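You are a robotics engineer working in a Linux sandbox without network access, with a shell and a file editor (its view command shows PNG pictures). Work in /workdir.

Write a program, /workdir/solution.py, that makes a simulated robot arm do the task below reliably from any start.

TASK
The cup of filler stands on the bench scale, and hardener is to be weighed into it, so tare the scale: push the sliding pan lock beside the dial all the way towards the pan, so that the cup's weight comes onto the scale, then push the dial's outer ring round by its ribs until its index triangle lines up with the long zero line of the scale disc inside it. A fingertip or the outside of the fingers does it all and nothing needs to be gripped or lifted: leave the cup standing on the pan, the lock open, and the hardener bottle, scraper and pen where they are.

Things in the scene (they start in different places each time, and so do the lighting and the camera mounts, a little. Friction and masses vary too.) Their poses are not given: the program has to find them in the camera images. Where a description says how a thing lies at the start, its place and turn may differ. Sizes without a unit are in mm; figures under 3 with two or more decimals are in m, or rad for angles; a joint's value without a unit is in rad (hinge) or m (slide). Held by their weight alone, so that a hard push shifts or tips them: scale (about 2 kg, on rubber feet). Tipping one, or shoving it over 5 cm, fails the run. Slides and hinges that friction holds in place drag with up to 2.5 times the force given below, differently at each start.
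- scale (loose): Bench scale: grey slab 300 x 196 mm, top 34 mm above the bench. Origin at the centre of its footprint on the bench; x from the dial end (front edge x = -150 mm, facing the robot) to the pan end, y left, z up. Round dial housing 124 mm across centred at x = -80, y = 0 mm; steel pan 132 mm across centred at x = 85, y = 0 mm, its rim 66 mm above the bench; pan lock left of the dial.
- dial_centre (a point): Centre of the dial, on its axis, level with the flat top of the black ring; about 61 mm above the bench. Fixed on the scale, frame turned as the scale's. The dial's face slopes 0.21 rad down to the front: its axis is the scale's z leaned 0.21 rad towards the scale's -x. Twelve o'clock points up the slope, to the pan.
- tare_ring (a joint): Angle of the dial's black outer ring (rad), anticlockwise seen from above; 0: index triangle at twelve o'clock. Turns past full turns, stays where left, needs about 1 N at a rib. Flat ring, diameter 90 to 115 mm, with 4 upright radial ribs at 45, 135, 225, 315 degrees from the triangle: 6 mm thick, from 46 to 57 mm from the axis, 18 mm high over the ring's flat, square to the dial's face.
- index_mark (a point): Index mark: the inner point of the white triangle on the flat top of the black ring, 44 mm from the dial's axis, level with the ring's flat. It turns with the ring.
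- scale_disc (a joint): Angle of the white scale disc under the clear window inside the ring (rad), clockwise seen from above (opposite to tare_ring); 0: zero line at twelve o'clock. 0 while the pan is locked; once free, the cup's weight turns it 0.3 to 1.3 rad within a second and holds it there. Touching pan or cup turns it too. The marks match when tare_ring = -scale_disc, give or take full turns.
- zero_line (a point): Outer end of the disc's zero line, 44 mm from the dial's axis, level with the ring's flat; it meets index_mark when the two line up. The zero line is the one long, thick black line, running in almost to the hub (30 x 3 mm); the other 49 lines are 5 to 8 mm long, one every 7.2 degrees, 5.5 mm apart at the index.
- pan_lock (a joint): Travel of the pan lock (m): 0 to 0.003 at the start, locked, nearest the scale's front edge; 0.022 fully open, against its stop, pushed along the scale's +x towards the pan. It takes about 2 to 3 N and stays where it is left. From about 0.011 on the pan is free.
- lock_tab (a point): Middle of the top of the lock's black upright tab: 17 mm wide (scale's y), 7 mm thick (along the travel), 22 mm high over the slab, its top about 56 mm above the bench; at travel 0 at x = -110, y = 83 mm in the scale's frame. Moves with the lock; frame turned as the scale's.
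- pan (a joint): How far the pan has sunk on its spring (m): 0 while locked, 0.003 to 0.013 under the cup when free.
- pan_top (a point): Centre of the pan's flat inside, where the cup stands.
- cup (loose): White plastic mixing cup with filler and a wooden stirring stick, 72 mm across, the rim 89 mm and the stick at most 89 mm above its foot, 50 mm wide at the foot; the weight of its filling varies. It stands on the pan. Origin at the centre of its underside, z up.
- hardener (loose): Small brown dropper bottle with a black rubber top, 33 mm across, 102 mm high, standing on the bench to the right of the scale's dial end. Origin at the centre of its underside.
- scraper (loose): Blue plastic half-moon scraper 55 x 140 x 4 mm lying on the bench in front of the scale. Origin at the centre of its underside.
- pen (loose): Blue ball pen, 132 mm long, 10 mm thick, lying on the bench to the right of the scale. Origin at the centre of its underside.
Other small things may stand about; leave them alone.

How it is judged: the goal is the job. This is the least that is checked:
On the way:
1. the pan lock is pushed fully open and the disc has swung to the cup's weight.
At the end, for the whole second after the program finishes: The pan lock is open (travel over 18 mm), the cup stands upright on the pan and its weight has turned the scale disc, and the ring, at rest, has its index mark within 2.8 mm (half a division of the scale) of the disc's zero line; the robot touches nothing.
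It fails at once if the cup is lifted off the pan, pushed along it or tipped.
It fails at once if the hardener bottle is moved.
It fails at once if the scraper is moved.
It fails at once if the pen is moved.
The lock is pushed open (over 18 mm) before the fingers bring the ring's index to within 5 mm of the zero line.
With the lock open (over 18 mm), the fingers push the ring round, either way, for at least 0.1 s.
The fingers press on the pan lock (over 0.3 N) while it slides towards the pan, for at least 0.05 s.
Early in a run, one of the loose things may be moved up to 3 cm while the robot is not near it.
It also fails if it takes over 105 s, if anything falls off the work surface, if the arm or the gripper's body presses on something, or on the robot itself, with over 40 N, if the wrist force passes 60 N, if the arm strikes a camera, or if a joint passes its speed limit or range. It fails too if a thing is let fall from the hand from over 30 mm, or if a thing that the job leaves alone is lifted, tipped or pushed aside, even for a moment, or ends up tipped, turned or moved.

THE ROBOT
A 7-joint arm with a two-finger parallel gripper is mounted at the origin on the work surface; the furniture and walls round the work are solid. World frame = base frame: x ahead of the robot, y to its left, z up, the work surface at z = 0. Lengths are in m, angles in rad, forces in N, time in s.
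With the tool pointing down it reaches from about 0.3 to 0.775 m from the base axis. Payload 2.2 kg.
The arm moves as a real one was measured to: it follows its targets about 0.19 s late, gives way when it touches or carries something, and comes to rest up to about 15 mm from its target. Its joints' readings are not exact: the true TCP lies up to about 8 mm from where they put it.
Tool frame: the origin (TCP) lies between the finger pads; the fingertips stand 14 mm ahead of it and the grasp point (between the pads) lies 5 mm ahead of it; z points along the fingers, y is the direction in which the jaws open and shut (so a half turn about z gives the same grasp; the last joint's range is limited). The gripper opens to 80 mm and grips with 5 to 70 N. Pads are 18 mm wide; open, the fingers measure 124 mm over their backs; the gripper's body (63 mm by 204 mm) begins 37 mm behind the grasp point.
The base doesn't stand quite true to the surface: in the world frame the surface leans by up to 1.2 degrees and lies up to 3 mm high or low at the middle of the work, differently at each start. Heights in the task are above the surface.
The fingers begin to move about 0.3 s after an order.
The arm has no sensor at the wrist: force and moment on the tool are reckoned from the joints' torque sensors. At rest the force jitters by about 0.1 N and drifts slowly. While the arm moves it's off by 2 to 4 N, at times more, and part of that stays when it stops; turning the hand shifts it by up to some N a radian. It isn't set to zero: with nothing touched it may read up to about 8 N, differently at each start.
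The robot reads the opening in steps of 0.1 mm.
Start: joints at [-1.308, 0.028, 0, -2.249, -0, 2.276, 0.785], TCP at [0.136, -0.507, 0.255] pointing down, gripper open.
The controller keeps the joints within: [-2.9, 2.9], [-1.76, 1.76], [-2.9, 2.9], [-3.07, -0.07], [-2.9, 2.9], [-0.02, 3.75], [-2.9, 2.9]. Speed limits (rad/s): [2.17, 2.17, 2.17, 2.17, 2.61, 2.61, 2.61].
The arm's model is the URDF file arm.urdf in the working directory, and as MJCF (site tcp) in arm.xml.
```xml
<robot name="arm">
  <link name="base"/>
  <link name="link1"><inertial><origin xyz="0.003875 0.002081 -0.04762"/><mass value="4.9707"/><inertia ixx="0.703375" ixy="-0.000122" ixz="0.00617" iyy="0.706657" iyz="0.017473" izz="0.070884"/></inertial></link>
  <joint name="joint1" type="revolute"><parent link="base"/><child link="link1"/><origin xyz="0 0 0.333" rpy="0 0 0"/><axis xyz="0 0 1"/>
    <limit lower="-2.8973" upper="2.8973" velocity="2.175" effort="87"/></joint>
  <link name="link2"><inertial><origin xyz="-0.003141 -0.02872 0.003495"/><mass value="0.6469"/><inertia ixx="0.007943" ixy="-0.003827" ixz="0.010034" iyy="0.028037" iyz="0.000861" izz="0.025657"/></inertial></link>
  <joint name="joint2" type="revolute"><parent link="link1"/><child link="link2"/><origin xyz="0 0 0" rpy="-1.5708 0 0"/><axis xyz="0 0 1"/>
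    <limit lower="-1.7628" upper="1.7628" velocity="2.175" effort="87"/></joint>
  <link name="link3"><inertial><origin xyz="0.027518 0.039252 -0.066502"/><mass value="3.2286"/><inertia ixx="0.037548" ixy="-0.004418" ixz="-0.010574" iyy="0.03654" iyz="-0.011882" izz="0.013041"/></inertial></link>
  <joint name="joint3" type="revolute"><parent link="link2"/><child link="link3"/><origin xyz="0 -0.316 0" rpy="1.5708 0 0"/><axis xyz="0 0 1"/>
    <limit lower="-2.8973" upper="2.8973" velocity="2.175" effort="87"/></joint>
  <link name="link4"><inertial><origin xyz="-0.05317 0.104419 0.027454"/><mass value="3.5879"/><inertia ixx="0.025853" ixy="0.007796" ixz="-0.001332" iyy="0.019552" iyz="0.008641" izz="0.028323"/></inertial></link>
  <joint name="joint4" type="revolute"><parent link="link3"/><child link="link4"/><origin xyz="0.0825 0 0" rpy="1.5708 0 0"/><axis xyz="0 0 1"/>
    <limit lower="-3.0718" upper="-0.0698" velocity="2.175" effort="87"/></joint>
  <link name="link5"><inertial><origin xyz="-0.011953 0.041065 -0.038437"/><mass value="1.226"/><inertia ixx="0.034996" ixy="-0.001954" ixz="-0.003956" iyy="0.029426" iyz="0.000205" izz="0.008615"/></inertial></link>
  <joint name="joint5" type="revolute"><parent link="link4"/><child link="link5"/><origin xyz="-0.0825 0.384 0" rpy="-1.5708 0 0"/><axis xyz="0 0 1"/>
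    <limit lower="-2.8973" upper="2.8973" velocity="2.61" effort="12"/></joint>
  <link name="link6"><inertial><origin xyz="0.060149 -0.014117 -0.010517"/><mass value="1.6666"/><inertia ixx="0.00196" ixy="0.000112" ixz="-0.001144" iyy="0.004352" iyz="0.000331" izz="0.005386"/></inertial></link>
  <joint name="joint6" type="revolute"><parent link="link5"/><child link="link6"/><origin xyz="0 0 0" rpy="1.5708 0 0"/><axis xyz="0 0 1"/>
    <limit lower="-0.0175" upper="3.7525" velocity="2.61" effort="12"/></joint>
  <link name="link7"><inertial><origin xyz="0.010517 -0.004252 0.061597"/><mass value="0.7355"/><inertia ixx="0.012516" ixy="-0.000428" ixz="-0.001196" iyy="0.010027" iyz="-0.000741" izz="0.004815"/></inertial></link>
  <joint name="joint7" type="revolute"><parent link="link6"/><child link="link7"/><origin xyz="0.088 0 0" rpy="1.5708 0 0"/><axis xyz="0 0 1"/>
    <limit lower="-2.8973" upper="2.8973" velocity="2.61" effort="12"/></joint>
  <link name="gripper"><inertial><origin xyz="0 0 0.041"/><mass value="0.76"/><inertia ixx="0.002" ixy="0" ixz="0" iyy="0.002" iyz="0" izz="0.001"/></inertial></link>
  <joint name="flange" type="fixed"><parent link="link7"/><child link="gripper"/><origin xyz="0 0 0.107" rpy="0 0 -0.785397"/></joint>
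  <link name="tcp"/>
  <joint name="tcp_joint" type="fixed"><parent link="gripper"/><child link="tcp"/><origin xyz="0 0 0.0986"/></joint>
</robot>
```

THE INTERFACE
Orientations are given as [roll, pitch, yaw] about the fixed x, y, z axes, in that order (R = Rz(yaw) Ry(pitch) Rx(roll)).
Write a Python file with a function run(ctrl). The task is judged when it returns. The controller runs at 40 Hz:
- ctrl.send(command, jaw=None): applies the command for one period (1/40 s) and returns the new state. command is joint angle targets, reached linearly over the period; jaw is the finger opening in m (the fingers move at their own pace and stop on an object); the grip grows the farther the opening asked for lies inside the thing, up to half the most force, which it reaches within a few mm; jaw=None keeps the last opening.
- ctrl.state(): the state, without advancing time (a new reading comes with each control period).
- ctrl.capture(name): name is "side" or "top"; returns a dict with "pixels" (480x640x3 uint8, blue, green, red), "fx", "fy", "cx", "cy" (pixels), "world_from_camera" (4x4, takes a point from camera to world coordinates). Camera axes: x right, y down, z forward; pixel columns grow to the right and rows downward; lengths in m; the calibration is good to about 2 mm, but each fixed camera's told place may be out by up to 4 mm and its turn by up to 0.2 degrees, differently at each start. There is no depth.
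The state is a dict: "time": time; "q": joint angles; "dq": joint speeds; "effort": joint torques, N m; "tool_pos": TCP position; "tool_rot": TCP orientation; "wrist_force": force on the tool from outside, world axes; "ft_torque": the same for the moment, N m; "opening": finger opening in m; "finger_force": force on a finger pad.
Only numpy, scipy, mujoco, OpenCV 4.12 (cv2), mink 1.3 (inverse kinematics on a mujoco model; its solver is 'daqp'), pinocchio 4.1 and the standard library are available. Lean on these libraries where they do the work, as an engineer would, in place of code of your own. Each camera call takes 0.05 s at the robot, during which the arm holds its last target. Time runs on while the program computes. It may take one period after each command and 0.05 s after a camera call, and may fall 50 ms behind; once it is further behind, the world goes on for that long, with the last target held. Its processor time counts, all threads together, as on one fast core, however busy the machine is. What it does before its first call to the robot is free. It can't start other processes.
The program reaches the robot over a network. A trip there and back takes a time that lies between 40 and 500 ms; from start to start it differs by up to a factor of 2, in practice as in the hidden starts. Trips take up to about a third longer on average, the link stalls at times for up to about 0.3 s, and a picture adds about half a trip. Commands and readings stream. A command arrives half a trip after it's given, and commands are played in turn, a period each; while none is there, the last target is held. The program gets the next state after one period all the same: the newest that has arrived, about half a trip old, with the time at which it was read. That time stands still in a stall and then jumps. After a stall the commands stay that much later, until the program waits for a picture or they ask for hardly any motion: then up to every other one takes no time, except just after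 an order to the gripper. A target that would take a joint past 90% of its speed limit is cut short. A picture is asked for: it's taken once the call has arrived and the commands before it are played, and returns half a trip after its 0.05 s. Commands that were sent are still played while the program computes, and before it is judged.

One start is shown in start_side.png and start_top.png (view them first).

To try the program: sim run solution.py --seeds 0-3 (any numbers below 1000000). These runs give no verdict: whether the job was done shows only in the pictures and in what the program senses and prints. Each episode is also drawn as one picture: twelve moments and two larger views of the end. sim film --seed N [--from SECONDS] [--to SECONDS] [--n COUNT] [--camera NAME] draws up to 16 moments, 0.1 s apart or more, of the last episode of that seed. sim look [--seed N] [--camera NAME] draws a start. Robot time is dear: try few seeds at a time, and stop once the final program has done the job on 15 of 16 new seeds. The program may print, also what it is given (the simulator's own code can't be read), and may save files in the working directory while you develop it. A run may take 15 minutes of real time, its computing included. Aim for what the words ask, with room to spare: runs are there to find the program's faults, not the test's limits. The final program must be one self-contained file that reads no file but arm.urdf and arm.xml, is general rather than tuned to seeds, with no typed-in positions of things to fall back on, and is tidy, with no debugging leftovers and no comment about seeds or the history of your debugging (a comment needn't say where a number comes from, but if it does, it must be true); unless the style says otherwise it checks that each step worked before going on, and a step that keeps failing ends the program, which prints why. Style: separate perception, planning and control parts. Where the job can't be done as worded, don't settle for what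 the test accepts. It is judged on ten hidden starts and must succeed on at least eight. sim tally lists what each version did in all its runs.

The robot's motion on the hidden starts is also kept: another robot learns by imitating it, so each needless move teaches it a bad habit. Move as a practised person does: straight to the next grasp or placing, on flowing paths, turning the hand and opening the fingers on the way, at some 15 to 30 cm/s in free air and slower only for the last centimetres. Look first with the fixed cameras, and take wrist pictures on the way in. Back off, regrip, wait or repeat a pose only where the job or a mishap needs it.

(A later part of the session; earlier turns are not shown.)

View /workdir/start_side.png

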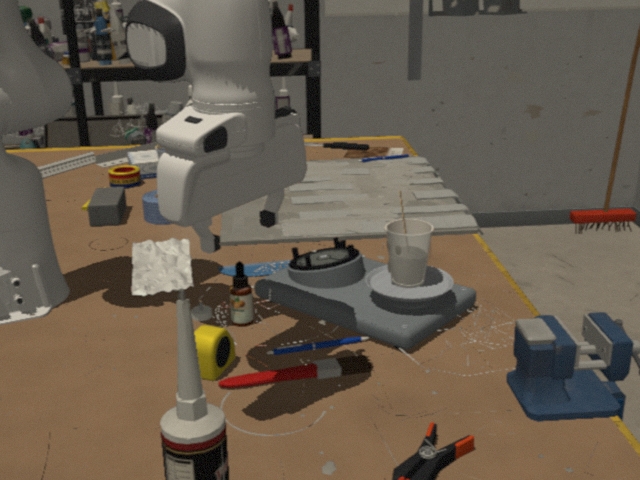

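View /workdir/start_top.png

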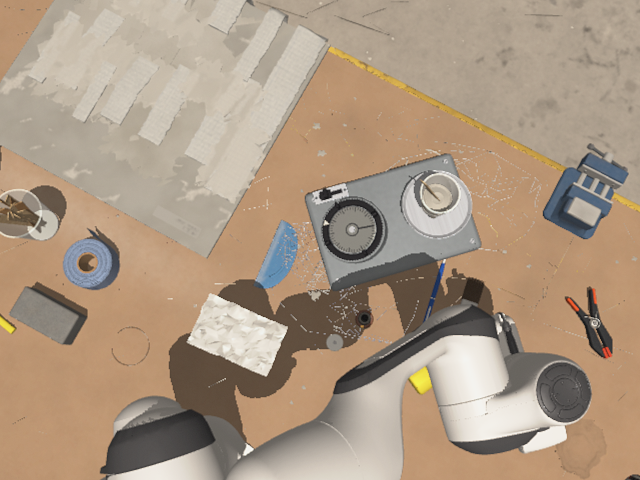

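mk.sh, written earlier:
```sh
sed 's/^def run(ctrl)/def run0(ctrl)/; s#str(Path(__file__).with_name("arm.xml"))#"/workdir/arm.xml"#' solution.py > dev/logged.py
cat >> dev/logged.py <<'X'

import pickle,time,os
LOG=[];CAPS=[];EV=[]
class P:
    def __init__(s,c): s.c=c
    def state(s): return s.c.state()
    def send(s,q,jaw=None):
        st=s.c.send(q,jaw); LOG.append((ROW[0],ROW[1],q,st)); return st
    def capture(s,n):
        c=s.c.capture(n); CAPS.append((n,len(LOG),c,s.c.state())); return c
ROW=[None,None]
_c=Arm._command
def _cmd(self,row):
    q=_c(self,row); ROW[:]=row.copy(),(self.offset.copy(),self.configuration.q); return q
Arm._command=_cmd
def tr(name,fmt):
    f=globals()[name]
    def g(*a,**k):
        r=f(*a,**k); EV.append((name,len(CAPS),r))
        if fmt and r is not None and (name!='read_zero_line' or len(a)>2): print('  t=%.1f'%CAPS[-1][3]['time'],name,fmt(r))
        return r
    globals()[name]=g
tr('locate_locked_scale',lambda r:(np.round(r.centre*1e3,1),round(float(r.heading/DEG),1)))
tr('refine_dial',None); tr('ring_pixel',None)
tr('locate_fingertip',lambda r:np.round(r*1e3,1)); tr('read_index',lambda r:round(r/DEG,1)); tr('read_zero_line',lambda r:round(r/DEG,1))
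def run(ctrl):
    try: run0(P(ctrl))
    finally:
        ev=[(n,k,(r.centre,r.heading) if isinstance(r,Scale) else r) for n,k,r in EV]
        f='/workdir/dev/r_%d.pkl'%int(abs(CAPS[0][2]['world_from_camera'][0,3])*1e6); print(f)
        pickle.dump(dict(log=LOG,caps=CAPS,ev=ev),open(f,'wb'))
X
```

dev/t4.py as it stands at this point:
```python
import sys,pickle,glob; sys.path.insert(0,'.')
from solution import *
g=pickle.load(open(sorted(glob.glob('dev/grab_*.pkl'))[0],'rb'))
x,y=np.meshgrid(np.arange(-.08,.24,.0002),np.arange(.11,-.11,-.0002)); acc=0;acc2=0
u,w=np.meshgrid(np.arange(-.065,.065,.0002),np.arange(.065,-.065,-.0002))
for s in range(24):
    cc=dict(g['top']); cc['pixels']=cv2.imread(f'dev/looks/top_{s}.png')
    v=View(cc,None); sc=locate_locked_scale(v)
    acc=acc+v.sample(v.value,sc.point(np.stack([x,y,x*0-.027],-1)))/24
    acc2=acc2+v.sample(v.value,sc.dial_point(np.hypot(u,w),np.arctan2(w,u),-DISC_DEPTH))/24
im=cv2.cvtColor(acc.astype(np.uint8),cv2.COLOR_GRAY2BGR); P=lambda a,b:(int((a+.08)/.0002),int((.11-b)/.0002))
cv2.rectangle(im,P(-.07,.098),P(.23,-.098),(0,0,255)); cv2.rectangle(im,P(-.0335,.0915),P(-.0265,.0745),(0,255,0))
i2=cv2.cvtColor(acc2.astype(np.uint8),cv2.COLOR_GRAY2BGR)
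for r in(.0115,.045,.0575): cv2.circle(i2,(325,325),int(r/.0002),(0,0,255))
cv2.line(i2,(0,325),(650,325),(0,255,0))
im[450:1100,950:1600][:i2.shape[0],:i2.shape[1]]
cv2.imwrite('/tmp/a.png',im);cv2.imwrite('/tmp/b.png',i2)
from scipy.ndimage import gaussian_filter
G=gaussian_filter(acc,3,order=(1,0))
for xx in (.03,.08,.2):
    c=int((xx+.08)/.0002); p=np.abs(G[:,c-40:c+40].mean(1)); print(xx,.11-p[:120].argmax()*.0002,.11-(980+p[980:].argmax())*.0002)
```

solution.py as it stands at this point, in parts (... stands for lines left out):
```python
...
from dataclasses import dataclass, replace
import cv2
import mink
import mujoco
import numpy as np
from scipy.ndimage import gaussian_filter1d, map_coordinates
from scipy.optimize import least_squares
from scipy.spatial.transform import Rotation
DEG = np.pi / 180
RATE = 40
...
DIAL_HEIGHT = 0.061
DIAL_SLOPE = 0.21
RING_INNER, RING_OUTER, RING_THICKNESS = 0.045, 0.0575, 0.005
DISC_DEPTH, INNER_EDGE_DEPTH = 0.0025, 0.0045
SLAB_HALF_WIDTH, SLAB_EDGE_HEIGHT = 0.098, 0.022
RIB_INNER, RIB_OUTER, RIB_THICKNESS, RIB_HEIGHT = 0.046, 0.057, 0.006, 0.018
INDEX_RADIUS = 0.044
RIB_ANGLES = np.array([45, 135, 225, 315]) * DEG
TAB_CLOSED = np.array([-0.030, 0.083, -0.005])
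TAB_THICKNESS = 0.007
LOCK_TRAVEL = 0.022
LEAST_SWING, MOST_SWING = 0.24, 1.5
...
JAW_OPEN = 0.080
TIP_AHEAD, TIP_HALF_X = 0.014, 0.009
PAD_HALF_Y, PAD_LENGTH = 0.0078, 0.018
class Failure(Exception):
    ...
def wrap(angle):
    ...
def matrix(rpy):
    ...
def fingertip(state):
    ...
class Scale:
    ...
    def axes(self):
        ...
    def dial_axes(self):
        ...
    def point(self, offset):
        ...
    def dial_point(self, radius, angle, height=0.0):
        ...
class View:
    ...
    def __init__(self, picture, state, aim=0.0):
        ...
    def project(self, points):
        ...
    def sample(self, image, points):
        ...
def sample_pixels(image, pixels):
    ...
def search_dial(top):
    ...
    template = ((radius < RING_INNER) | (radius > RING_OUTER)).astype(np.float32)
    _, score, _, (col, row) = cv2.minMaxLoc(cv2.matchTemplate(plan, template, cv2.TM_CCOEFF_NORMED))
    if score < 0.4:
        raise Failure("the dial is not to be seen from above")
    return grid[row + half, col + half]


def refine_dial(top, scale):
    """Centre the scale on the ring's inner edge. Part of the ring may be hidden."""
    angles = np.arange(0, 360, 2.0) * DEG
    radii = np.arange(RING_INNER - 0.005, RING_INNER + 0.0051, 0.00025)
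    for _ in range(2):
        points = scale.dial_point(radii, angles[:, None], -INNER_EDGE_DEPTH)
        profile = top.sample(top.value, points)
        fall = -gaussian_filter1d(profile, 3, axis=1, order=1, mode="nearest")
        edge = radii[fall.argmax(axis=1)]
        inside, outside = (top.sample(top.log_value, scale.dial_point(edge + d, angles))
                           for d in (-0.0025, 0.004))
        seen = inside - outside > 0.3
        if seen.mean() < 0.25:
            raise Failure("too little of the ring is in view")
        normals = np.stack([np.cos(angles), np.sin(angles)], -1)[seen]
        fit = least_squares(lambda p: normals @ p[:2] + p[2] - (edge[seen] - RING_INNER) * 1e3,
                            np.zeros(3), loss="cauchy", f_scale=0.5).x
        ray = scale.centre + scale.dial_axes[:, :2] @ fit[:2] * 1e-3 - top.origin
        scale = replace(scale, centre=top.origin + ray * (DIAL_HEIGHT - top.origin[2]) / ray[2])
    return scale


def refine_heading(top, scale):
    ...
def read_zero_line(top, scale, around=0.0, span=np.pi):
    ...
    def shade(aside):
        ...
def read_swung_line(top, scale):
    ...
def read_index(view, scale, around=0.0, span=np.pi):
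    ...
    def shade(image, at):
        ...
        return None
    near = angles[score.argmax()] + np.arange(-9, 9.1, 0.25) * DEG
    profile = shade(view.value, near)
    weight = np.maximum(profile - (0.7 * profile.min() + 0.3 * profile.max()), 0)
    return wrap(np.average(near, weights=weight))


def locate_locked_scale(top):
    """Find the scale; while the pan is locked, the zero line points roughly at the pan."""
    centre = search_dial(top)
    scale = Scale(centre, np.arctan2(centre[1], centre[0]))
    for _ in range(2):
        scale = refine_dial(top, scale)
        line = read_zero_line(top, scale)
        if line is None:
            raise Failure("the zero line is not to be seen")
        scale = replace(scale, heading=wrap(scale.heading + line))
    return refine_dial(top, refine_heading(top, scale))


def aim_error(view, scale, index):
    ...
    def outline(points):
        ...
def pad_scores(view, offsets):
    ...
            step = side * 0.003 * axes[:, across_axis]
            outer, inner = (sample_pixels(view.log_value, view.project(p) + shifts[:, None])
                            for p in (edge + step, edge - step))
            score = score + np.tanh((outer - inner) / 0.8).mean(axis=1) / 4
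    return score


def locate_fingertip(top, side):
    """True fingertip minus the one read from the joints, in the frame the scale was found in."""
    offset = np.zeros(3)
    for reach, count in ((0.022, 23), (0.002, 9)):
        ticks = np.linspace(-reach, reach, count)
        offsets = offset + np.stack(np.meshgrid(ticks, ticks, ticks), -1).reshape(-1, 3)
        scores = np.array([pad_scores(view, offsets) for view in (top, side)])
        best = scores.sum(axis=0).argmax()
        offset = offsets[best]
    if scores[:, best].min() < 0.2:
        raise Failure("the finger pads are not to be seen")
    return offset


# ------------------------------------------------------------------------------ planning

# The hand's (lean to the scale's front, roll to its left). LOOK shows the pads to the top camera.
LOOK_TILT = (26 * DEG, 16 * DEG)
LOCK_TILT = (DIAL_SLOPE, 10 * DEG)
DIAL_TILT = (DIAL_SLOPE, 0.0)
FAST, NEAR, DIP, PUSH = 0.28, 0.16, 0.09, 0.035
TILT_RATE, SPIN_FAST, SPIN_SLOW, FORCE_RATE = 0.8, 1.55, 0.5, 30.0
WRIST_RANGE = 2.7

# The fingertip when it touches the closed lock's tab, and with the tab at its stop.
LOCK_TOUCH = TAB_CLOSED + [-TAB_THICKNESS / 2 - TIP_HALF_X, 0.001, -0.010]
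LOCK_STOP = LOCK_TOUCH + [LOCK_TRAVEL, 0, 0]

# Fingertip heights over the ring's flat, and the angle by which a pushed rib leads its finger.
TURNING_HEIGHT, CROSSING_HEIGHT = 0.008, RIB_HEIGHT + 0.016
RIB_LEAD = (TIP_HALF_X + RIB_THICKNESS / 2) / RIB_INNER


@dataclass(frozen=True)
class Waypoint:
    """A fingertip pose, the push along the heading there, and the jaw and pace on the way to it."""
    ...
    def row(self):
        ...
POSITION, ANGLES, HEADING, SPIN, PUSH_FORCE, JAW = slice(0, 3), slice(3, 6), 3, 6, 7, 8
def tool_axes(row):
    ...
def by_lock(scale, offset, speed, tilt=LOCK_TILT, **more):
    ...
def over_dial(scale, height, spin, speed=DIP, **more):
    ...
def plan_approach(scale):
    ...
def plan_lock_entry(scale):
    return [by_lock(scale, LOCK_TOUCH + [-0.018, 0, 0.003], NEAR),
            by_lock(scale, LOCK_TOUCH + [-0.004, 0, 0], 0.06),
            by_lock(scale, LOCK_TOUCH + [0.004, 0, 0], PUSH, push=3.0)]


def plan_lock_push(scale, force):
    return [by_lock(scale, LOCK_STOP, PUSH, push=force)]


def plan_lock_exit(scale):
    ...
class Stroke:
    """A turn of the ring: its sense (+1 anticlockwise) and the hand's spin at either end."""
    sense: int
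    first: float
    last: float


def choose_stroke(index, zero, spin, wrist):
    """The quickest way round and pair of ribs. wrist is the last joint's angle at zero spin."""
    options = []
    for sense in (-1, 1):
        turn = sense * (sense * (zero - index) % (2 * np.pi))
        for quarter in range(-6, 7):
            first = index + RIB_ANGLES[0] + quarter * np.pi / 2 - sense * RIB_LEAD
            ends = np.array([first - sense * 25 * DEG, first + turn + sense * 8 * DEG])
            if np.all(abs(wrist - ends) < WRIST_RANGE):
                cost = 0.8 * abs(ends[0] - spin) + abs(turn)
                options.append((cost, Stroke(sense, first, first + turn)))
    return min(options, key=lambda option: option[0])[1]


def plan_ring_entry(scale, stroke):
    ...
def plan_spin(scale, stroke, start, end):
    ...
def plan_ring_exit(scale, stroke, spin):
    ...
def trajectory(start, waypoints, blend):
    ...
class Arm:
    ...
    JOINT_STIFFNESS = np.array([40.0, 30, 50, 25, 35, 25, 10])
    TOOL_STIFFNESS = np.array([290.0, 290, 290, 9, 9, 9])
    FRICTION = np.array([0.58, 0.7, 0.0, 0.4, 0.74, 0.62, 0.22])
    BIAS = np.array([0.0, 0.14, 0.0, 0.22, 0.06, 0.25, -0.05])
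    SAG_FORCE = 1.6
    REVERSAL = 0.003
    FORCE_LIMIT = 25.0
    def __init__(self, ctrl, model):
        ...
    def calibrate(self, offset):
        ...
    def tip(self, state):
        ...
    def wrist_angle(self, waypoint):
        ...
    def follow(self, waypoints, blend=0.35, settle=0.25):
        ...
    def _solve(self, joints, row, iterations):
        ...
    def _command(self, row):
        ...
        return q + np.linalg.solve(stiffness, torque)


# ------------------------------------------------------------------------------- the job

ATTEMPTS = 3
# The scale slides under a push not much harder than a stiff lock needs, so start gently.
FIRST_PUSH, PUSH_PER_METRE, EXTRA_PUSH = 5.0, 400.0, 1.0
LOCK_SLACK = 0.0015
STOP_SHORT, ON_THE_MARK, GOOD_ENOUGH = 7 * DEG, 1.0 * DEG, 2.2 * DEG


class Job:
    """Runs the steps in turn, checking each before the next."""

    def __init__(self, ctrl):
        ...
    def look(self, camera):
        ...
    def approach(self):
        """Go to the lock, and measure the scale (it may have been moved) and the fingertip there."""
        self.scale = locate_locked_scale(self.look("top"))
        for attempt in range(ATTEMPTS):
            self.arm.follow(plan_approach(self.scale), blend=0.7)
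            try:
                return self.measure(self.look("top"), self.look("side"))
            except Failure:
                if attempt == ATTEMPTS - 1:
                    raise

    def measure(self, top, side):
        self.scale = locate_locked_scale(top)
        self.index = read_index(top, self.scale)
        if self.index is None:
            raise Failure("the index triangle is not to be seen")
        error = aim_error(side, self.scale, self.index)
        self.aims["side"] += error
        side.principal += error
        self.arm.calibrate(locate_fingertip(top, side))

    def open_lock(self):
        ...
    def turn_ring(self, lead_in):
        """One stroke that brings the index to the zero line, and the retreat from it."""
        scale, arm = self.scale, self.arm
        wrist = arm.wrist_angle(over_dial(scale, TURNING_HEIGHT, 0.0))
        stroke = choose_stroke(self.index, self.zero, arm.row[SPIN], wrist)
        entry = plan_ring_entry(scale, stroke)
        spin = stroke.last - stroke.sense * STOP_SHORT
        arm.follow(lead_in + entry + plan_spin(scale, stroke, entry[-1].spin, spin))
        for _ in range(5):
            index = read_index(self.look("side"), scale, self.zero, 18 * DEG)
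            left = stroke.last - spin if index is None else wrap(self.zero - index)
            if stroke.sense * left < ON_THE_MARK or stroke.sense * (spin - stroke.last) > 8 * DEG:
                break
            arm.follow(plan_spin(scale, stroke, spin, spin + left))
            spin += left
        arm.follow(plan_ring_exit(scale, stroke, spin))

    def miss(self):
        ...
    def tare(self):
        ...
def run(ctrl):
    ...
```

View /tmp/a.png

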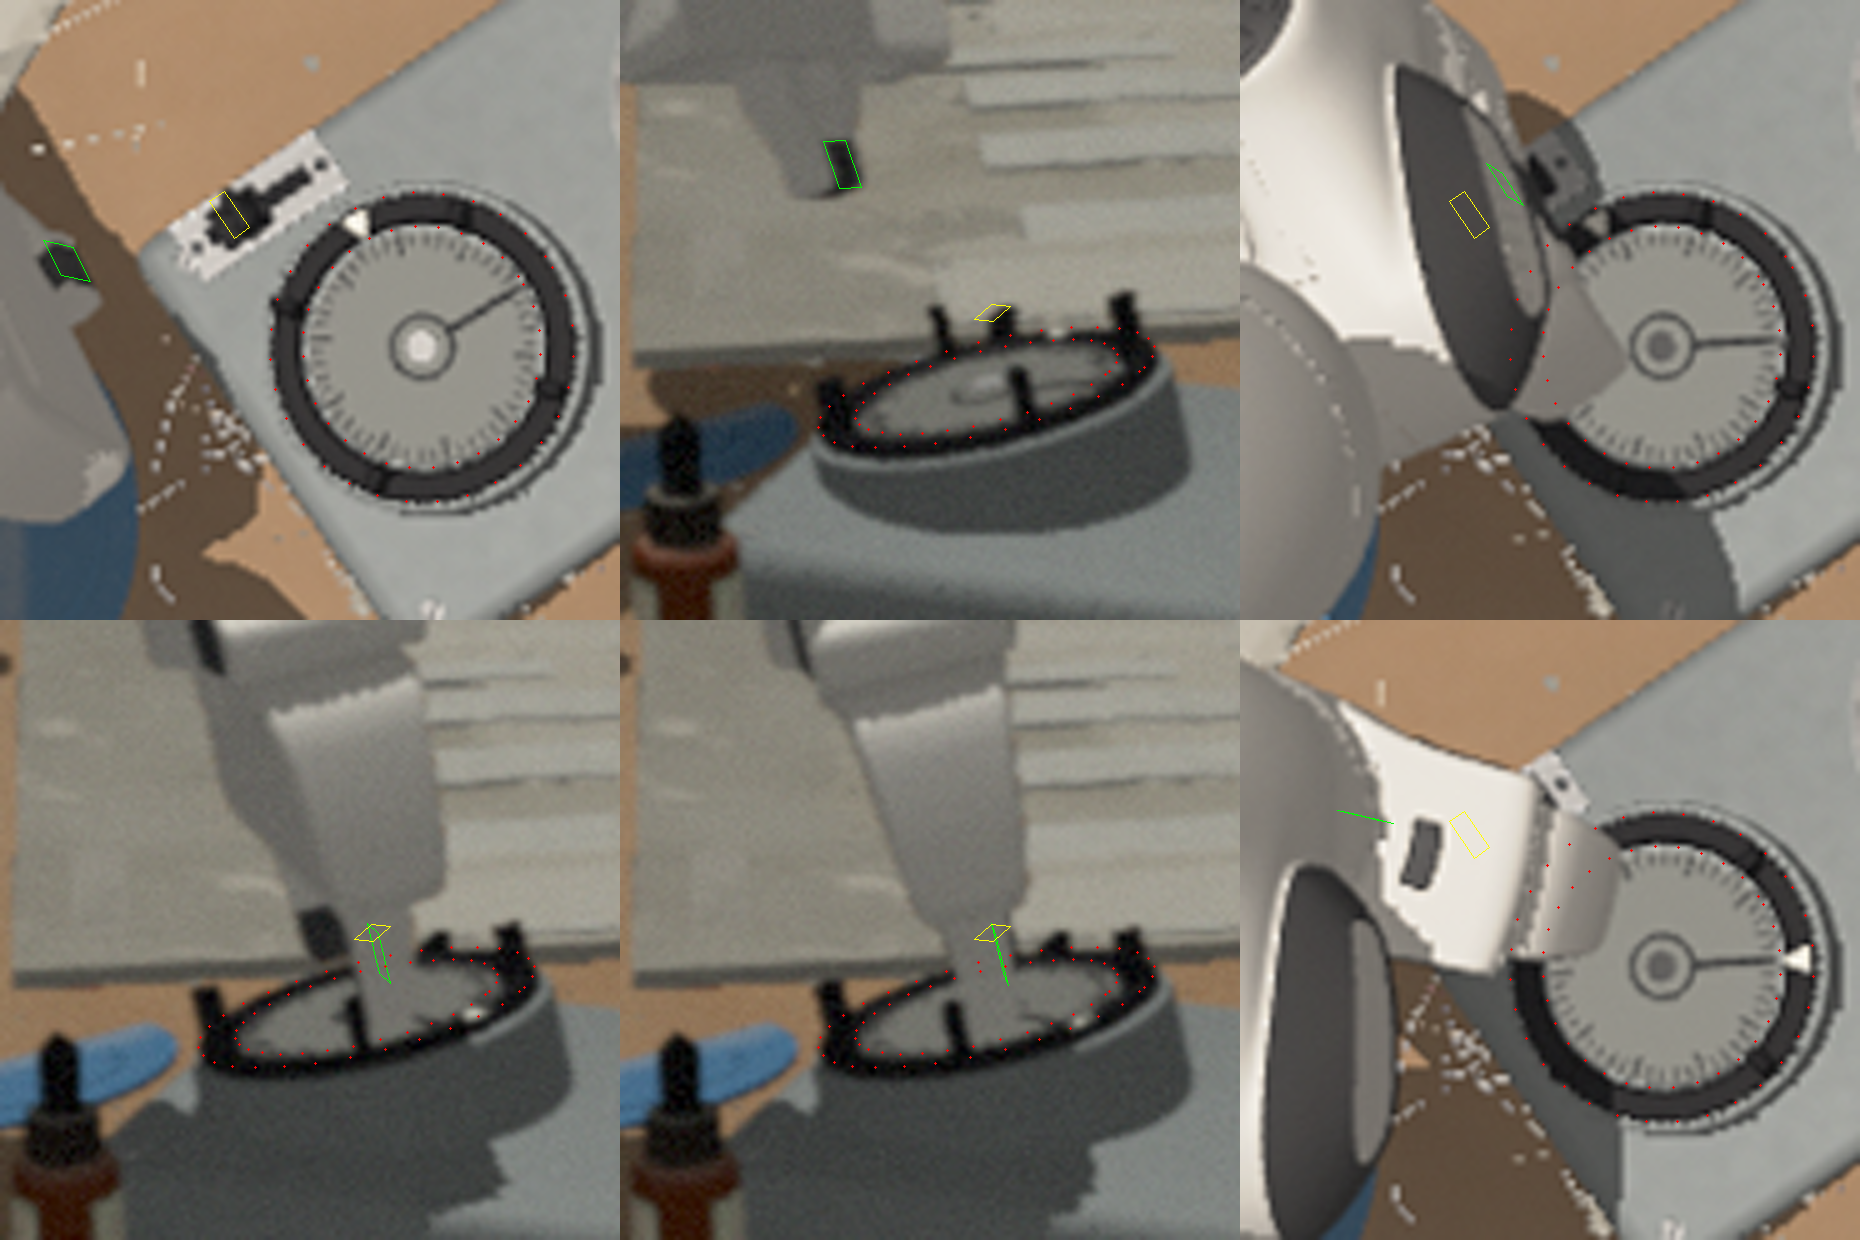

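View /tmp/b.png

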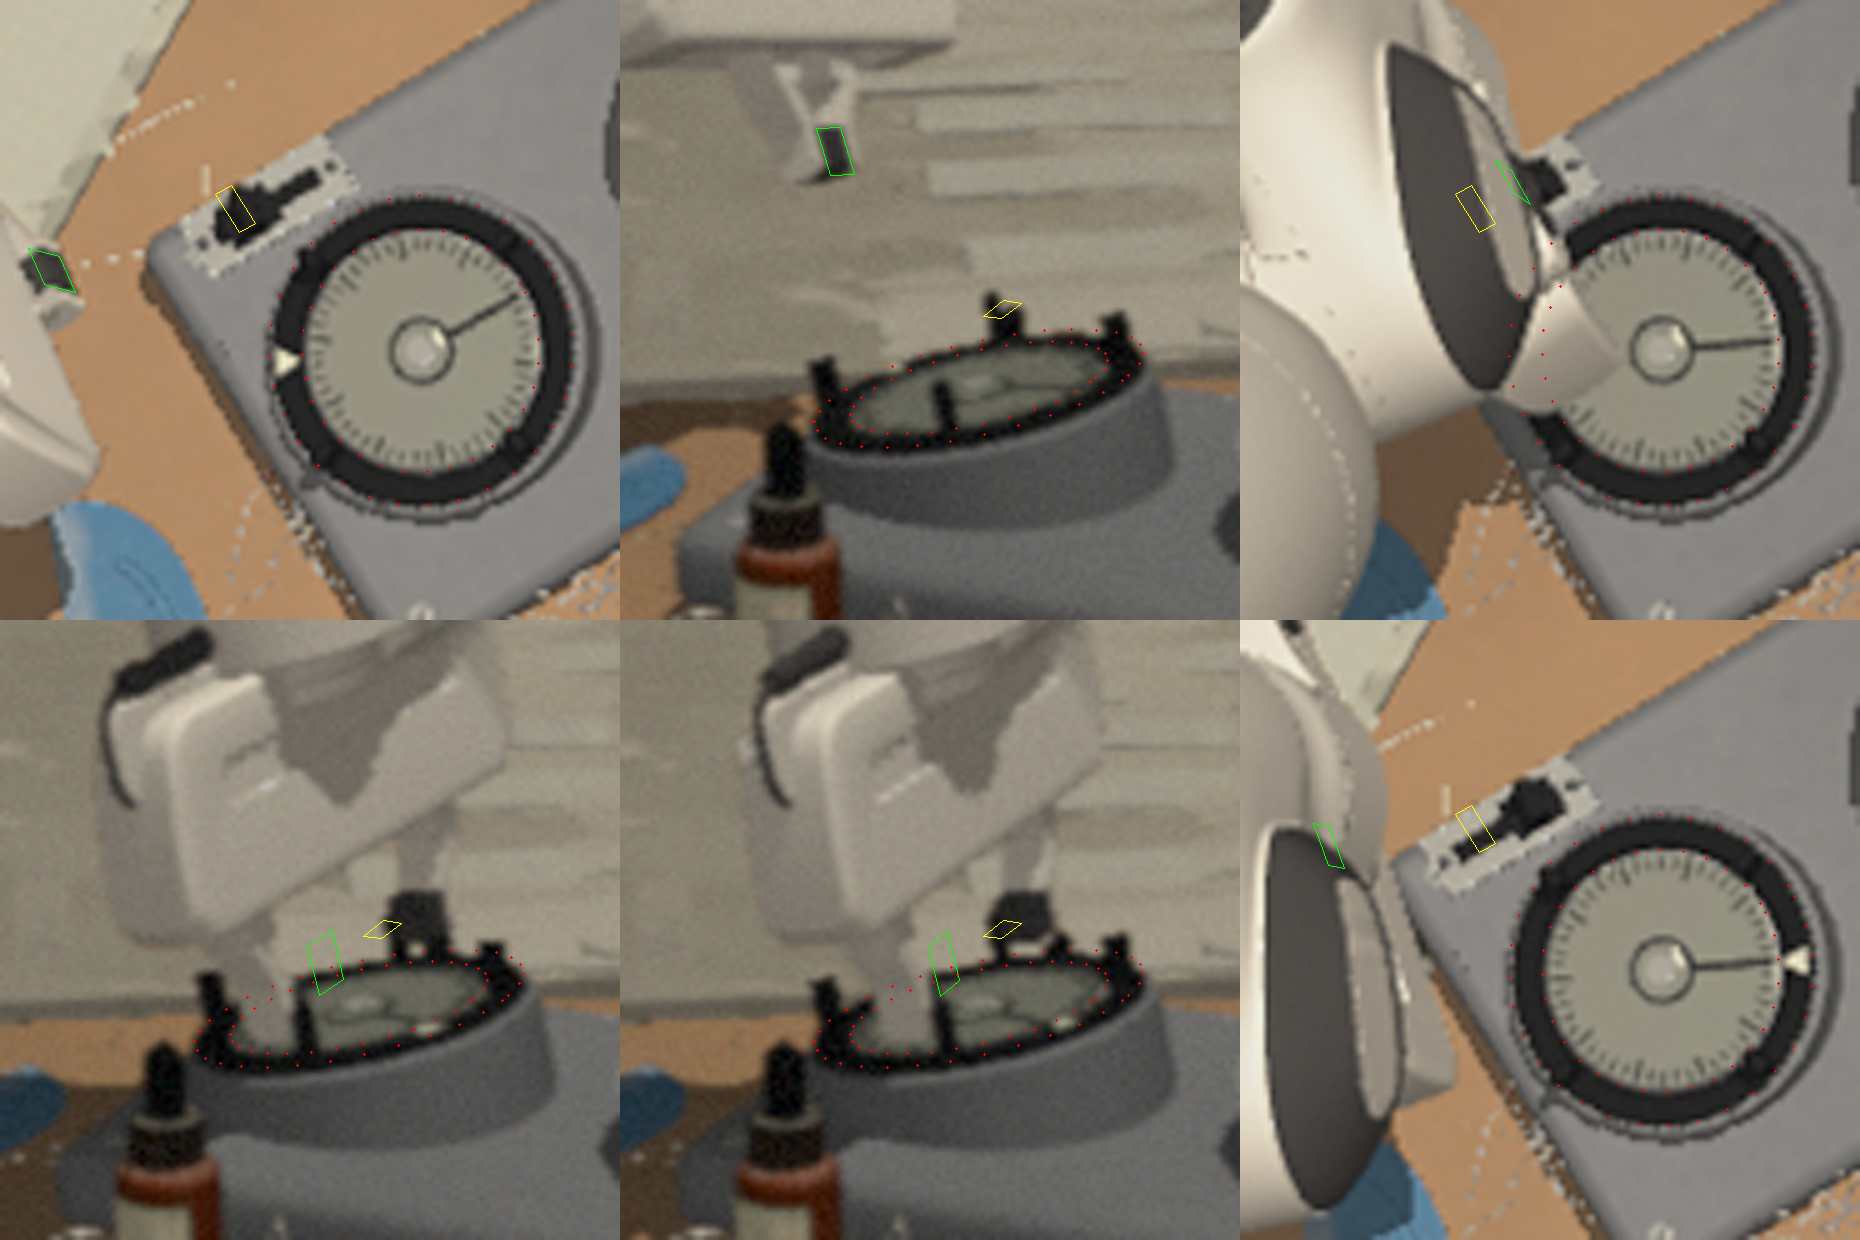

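```bash
cd /workdir; python3 - <<'E'
s=open('solution.py').read()
def rep(a,b,n=1):
    global s
    assert s.count(a)==n,a
    s=s.replace(a,b)
rep("FAST, NEAR, DIP, PUSH = 0.28, 0.16, 0.09, 0.035","FAST, NEAR, DIP, PUSH, SEAT = 0.28, 0.16, 0.09, 0.04, 0.02")
rep("by_lock(scale, LOCK_TOUCH + [0.004, 0, 0], PUSH, push=3.0)]","by_lock(scale, LOCK_TOUCH + [0.010, 0, 0], PUSH, push=3.5)]")
rep("LOCK_STOP, PUSH, push=force","LOCK_STOP, SEAT, push=force")
rep("CROSSING_HEIGHT = 0.008,","CROSSING_HEIGHT = 0.0095,")
rep("EXTRA_PUSH = 5.0,","EXTRA_PUSH = 4.5,")
rep("LOCK_SLACK = 0.0015","LOCK_SLACK = 0.0005")
open('solution.py','w').write(s)
E
cat > dev/sum.py <<'E'
import sys,pickle,glob; sys.path.insert(0,'.')
from solution import *
np.set_printoptions(precision=1,suppress=True,linewidth=220)
rows=[]
for f in sys.argv[1:]:
    d=pickle.load(open(f,'rb')); ev=d['ev']; C=d['caps']
    G=lambda n:[e for e in ev if e[0]==n]
    sc=Scale(*G('locate_locked_scale')[-1][2]); off=G('locate_fingertip')[-1][2]; aim=sum(e[2] for e in G('aim_error')); k=G('locate_fingertip')[-1][1]
    V=[View(c[2],c[3],aim if c[0]=='side' else 0) for c in C]
    cen={e[1]-1:e[2][0] for e in G('refine_dial')}
    ks=G('choose_stroke')[0][1]
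    print(f,'pad',[pad_scores(v,off[None])[0].round(2).item() for v in V[k-2:k]],'aim',aim,end=' ')
    for j in range(k,ks): print('| lock tip',(fingertip(C[j][3])+off-cen[j])@sc.axes*1e3,'shift',((cen[j]-sc.centre)@sc.axes*1e3)[:2],end=' ')
    print('| dial',(fingertip(C[ks][3])+off-cen[ks-1])@sc.dial_axes*1e3,'shift',((cen[len(C)-1]-sc.centre)@sc.axes*1e3)[:2])
    ims=[]
    for j in (k-2,k-1,ks-1,len(C)-2,len(C)-1):
        v=V[j]; tip=fingertip(v.state)+off; Rm=matrix(v.state['tool_rot']); H,Z=(24,8) if j<k else (48,4)
        x,y=v.project(tip if j<k else sc.point([0,.022*(C[j][0]=='top'),0.005])).astype(int)
        im=cv2.resize(C[j][2]['pixels'][y-H:y+H,x-H:x+H],None,fx=Z,fy=Z,interpolation=cv2.INTER_CUBIC)
        P=lambda p:np.round((v.project(p)-[x-H,y-H]+.5)*Z-.5).astype(int)
        if j<k: cv2.polylines(im,[np.array([P(tip+Rm@[0.009,a,b]) for a,b in((-.0078,0),(.0078,0),(.0078,-.018),(-.0078,-.018))])],True,(0,255,0))
        ims.append(im)
    rows.append(np.hstack(ims))
cv2.imwrite('/tmp/a.png',np.vstack(rows))
E
cat > dev/go.sh <<'E'
sh dev/mk.sh; : > /tmp/out; for s in "$@"; do sim run dev/logged.py --seeds $s >> /tmp/out & done; wait; grep -v 'drawn\|printed\| run$' /tmp/out; python3 dev/sum.py $(grep -o 'dev/r_.*pkl' /tmp/out)
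E
sed -i 's/ & done; wait/; done/' dev/go.sh; sh dev/go.sh 2 11 20 23 9
```

View /tmp/a.png

```text
seed 2: ran (16.82 s, 0.19 s of it while the program computed)
  peaks (forces smoothed over 0.04 s; joint_speed as a share of its limit): {'wrist_N': 5.79, 'joint_speed': 0.65}
      t=0.3 locate_locked_scale (array([ 496.5, -228.5,   61. ]), -64.6)
      t=4.3 locate_locked_scale (array([ 496.8, -228.7,   61. ]), -64.5)
      t=4.3 read_index 69.6
      t=4.3 locate_fingertip [ 2.   7.5 -4. ]
      t=7.2 read_zero_line -39.7
      t=7.2 choose_stroke (-1, 130, 20)
      t=12.2 read_index -31.3
      t=13.5 read_index -39.0
      t=15.4 read_index -40.8
      t=15.4 read_zero_line -39.7
    Tared: the index is 0.9 mm from the zero line.
    /workdir/dev/r_177694.pkl
seed 11: ran (14.31 s, 0.18 s of it while the program computed)
  peaks (forces smoothed over 0.04 s; joint_speed as a share of its limit): {'wrist_N': 5.87, 'joint_speed': 0.59}
      t=0.2 locate_locked_scale (array([ 372.1, -258.3,   61. ]), -58.4)
      t=3.5 locate_locked_scale (array([ 372.2, -258.4,   61. ]), -58.4)
      t=3.5 read_index 168.1
      t=3.5 locate_fingertip [-8.   4.  -0.5]
      t=6.2 read_zero_line -37.2
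      t=6.2 choose_stroke (1, 18, 173)
      t=10.3 read_index -42.2
      t=11.3 read_index -36.9
      t=12.9 read_index -39.0
      t=12.9 read_zero_line -37.2
    Tared: the index is 1.4 mm from the zero line.
    /workdir/dev/r_165070.pkl
seed 20: ran (16.54 s, 0.21 s of it while the program computed)
  peaks (forces smoothed over 0.04 s; joint_speed as a share of its limit): {'wrist_N': 6.0, 'joint_speed': 0.59}
      t=0.3 locate_locked_scale (array([ 406.1, -235.7,   61. ]), -63.9)
      t=4.1 locate_locked_scale (array([ 406.1, -235.7,   61. ]), -63.9)
      t=4.1 read_index 94.7
      t=4.1 locate_fingertip [-3.  2. -6.]
      t=7.0 read_zero_line -45.7
      t=7.0 choose_stroke (1, 35, 254)
      t=12.0 read_index -54.4
      t=13.3 read_index -44.6
      t=15.1 read_index -45.4
      t=15.1 read_zero_line -46.7
    Tared: the index is 1.0 mm from the zero line.
    /workdir/dev/r_187150.pkl
seed 23: ran (15.17 s, 0.17 s of it while the program computed)
  peaks (forces smoothed over 0.04 s; joint_speed as a share of its limit): {'wrist_N': 5.89, 'joint_speed': 0.59}
      t=0.2 locate_locked_scale (array([ 510.6, -284.5,   61. ]), -69.5)
      t=4.0 locate_locked_scale (array([ 510.4, -284.8,   61. ]), -69.3)
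      t=4.0 read_index 154.9
      t=4.0 locate_fingertip [ 0.5  5.  -9. ]
      t=6.7 read_zero_line -57.2
      t=6.7 choose_stroke (1, 5, 153)
      t=10.9 read_index -65.2
      t=12.0 read_index -56.1
      t=13.8 read_index -56.1
      t=13.8 read_zero_line -56.7
    Tared: the index is 0.5 mm from the zero line.
    /workdir/dev/r_171058.pkl
seed 9: ran (16.07 s, 0.19 s of it while the program computed)
  peaks (forces smoothed over 0.04 s; joint_speed as a share of its limit): {'wrist_N': 5.4, 'joint_speed': 0.65}
      t=0.3 locate_locked_scale (array([ 414.2, -277.9,   61. ]), -74.1)
      t=4.0 locate_locked_scale (array([ 414.2, -277.9,   61. ]), -74.1)
      t=4.0 read_index 48.5
      t=4.0 locate_fingertip [ 3.5  6.5 -4. ]
      t=6.9 read_zero_line -50.9
      t=6.9 choose_stroke (-1, 108, 9)
      t=11.5 read_index -43.2
      t=12.8 read_index -50.1
      t=14.6 read_index -51.5
      t=14.6 read_zero_line -51.2
    Tared: the index is 0.2 mm from the zero line.
    /workdir/dev/r_188643.pkl
dev/r_177694.pkl pad [0.6399999856948853, 0.800000011920929] aim [-3.2 -1.4] | lock tip [-20.3  80.9 -16.4] shift [ 0.3 -0.4] | dial [-3.2  3.3  7.6] shift [ 0.1 -0.4]
dev/r_165070.pkl pad [0.6299999952316284, 0.6299999952316284] aim [ 1.7 -1.1] | lock tip [-19.4  83.8 -15.8] shift [-0.1 -0.1] | dial [-0.6  2.6  8.4] shift [-0.  -0.1]
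dev/r_187150.pkl pad [0.5199999809265137, 0.7799999713897705] aim [-0.6  0.3] | lock tip [-20.  82. -16.] shift [-0.2  0.2] | dial [-4.   2.7  7.2] shift [0.1 0.1]
dev/r_171058.pkl pad [0.6800000071525574, 0.800000011920929] aim [-2.6 -1.9] | lock tip [-20.6  80.5 -15.4] shift [0.1 0.1] | dial [-0.2  5.1  8.3] shift [ 0. -0.]
dev/r_188643.pkl pad [0.6299999952316284, 0.7099999785423279] aim [-5.7  1.7] | lock tip [-19.3  81.3 -16.3] shift [-0.1  0.1] | dial [-2.6  2.   8.3] shift [-0.   0.1]
```

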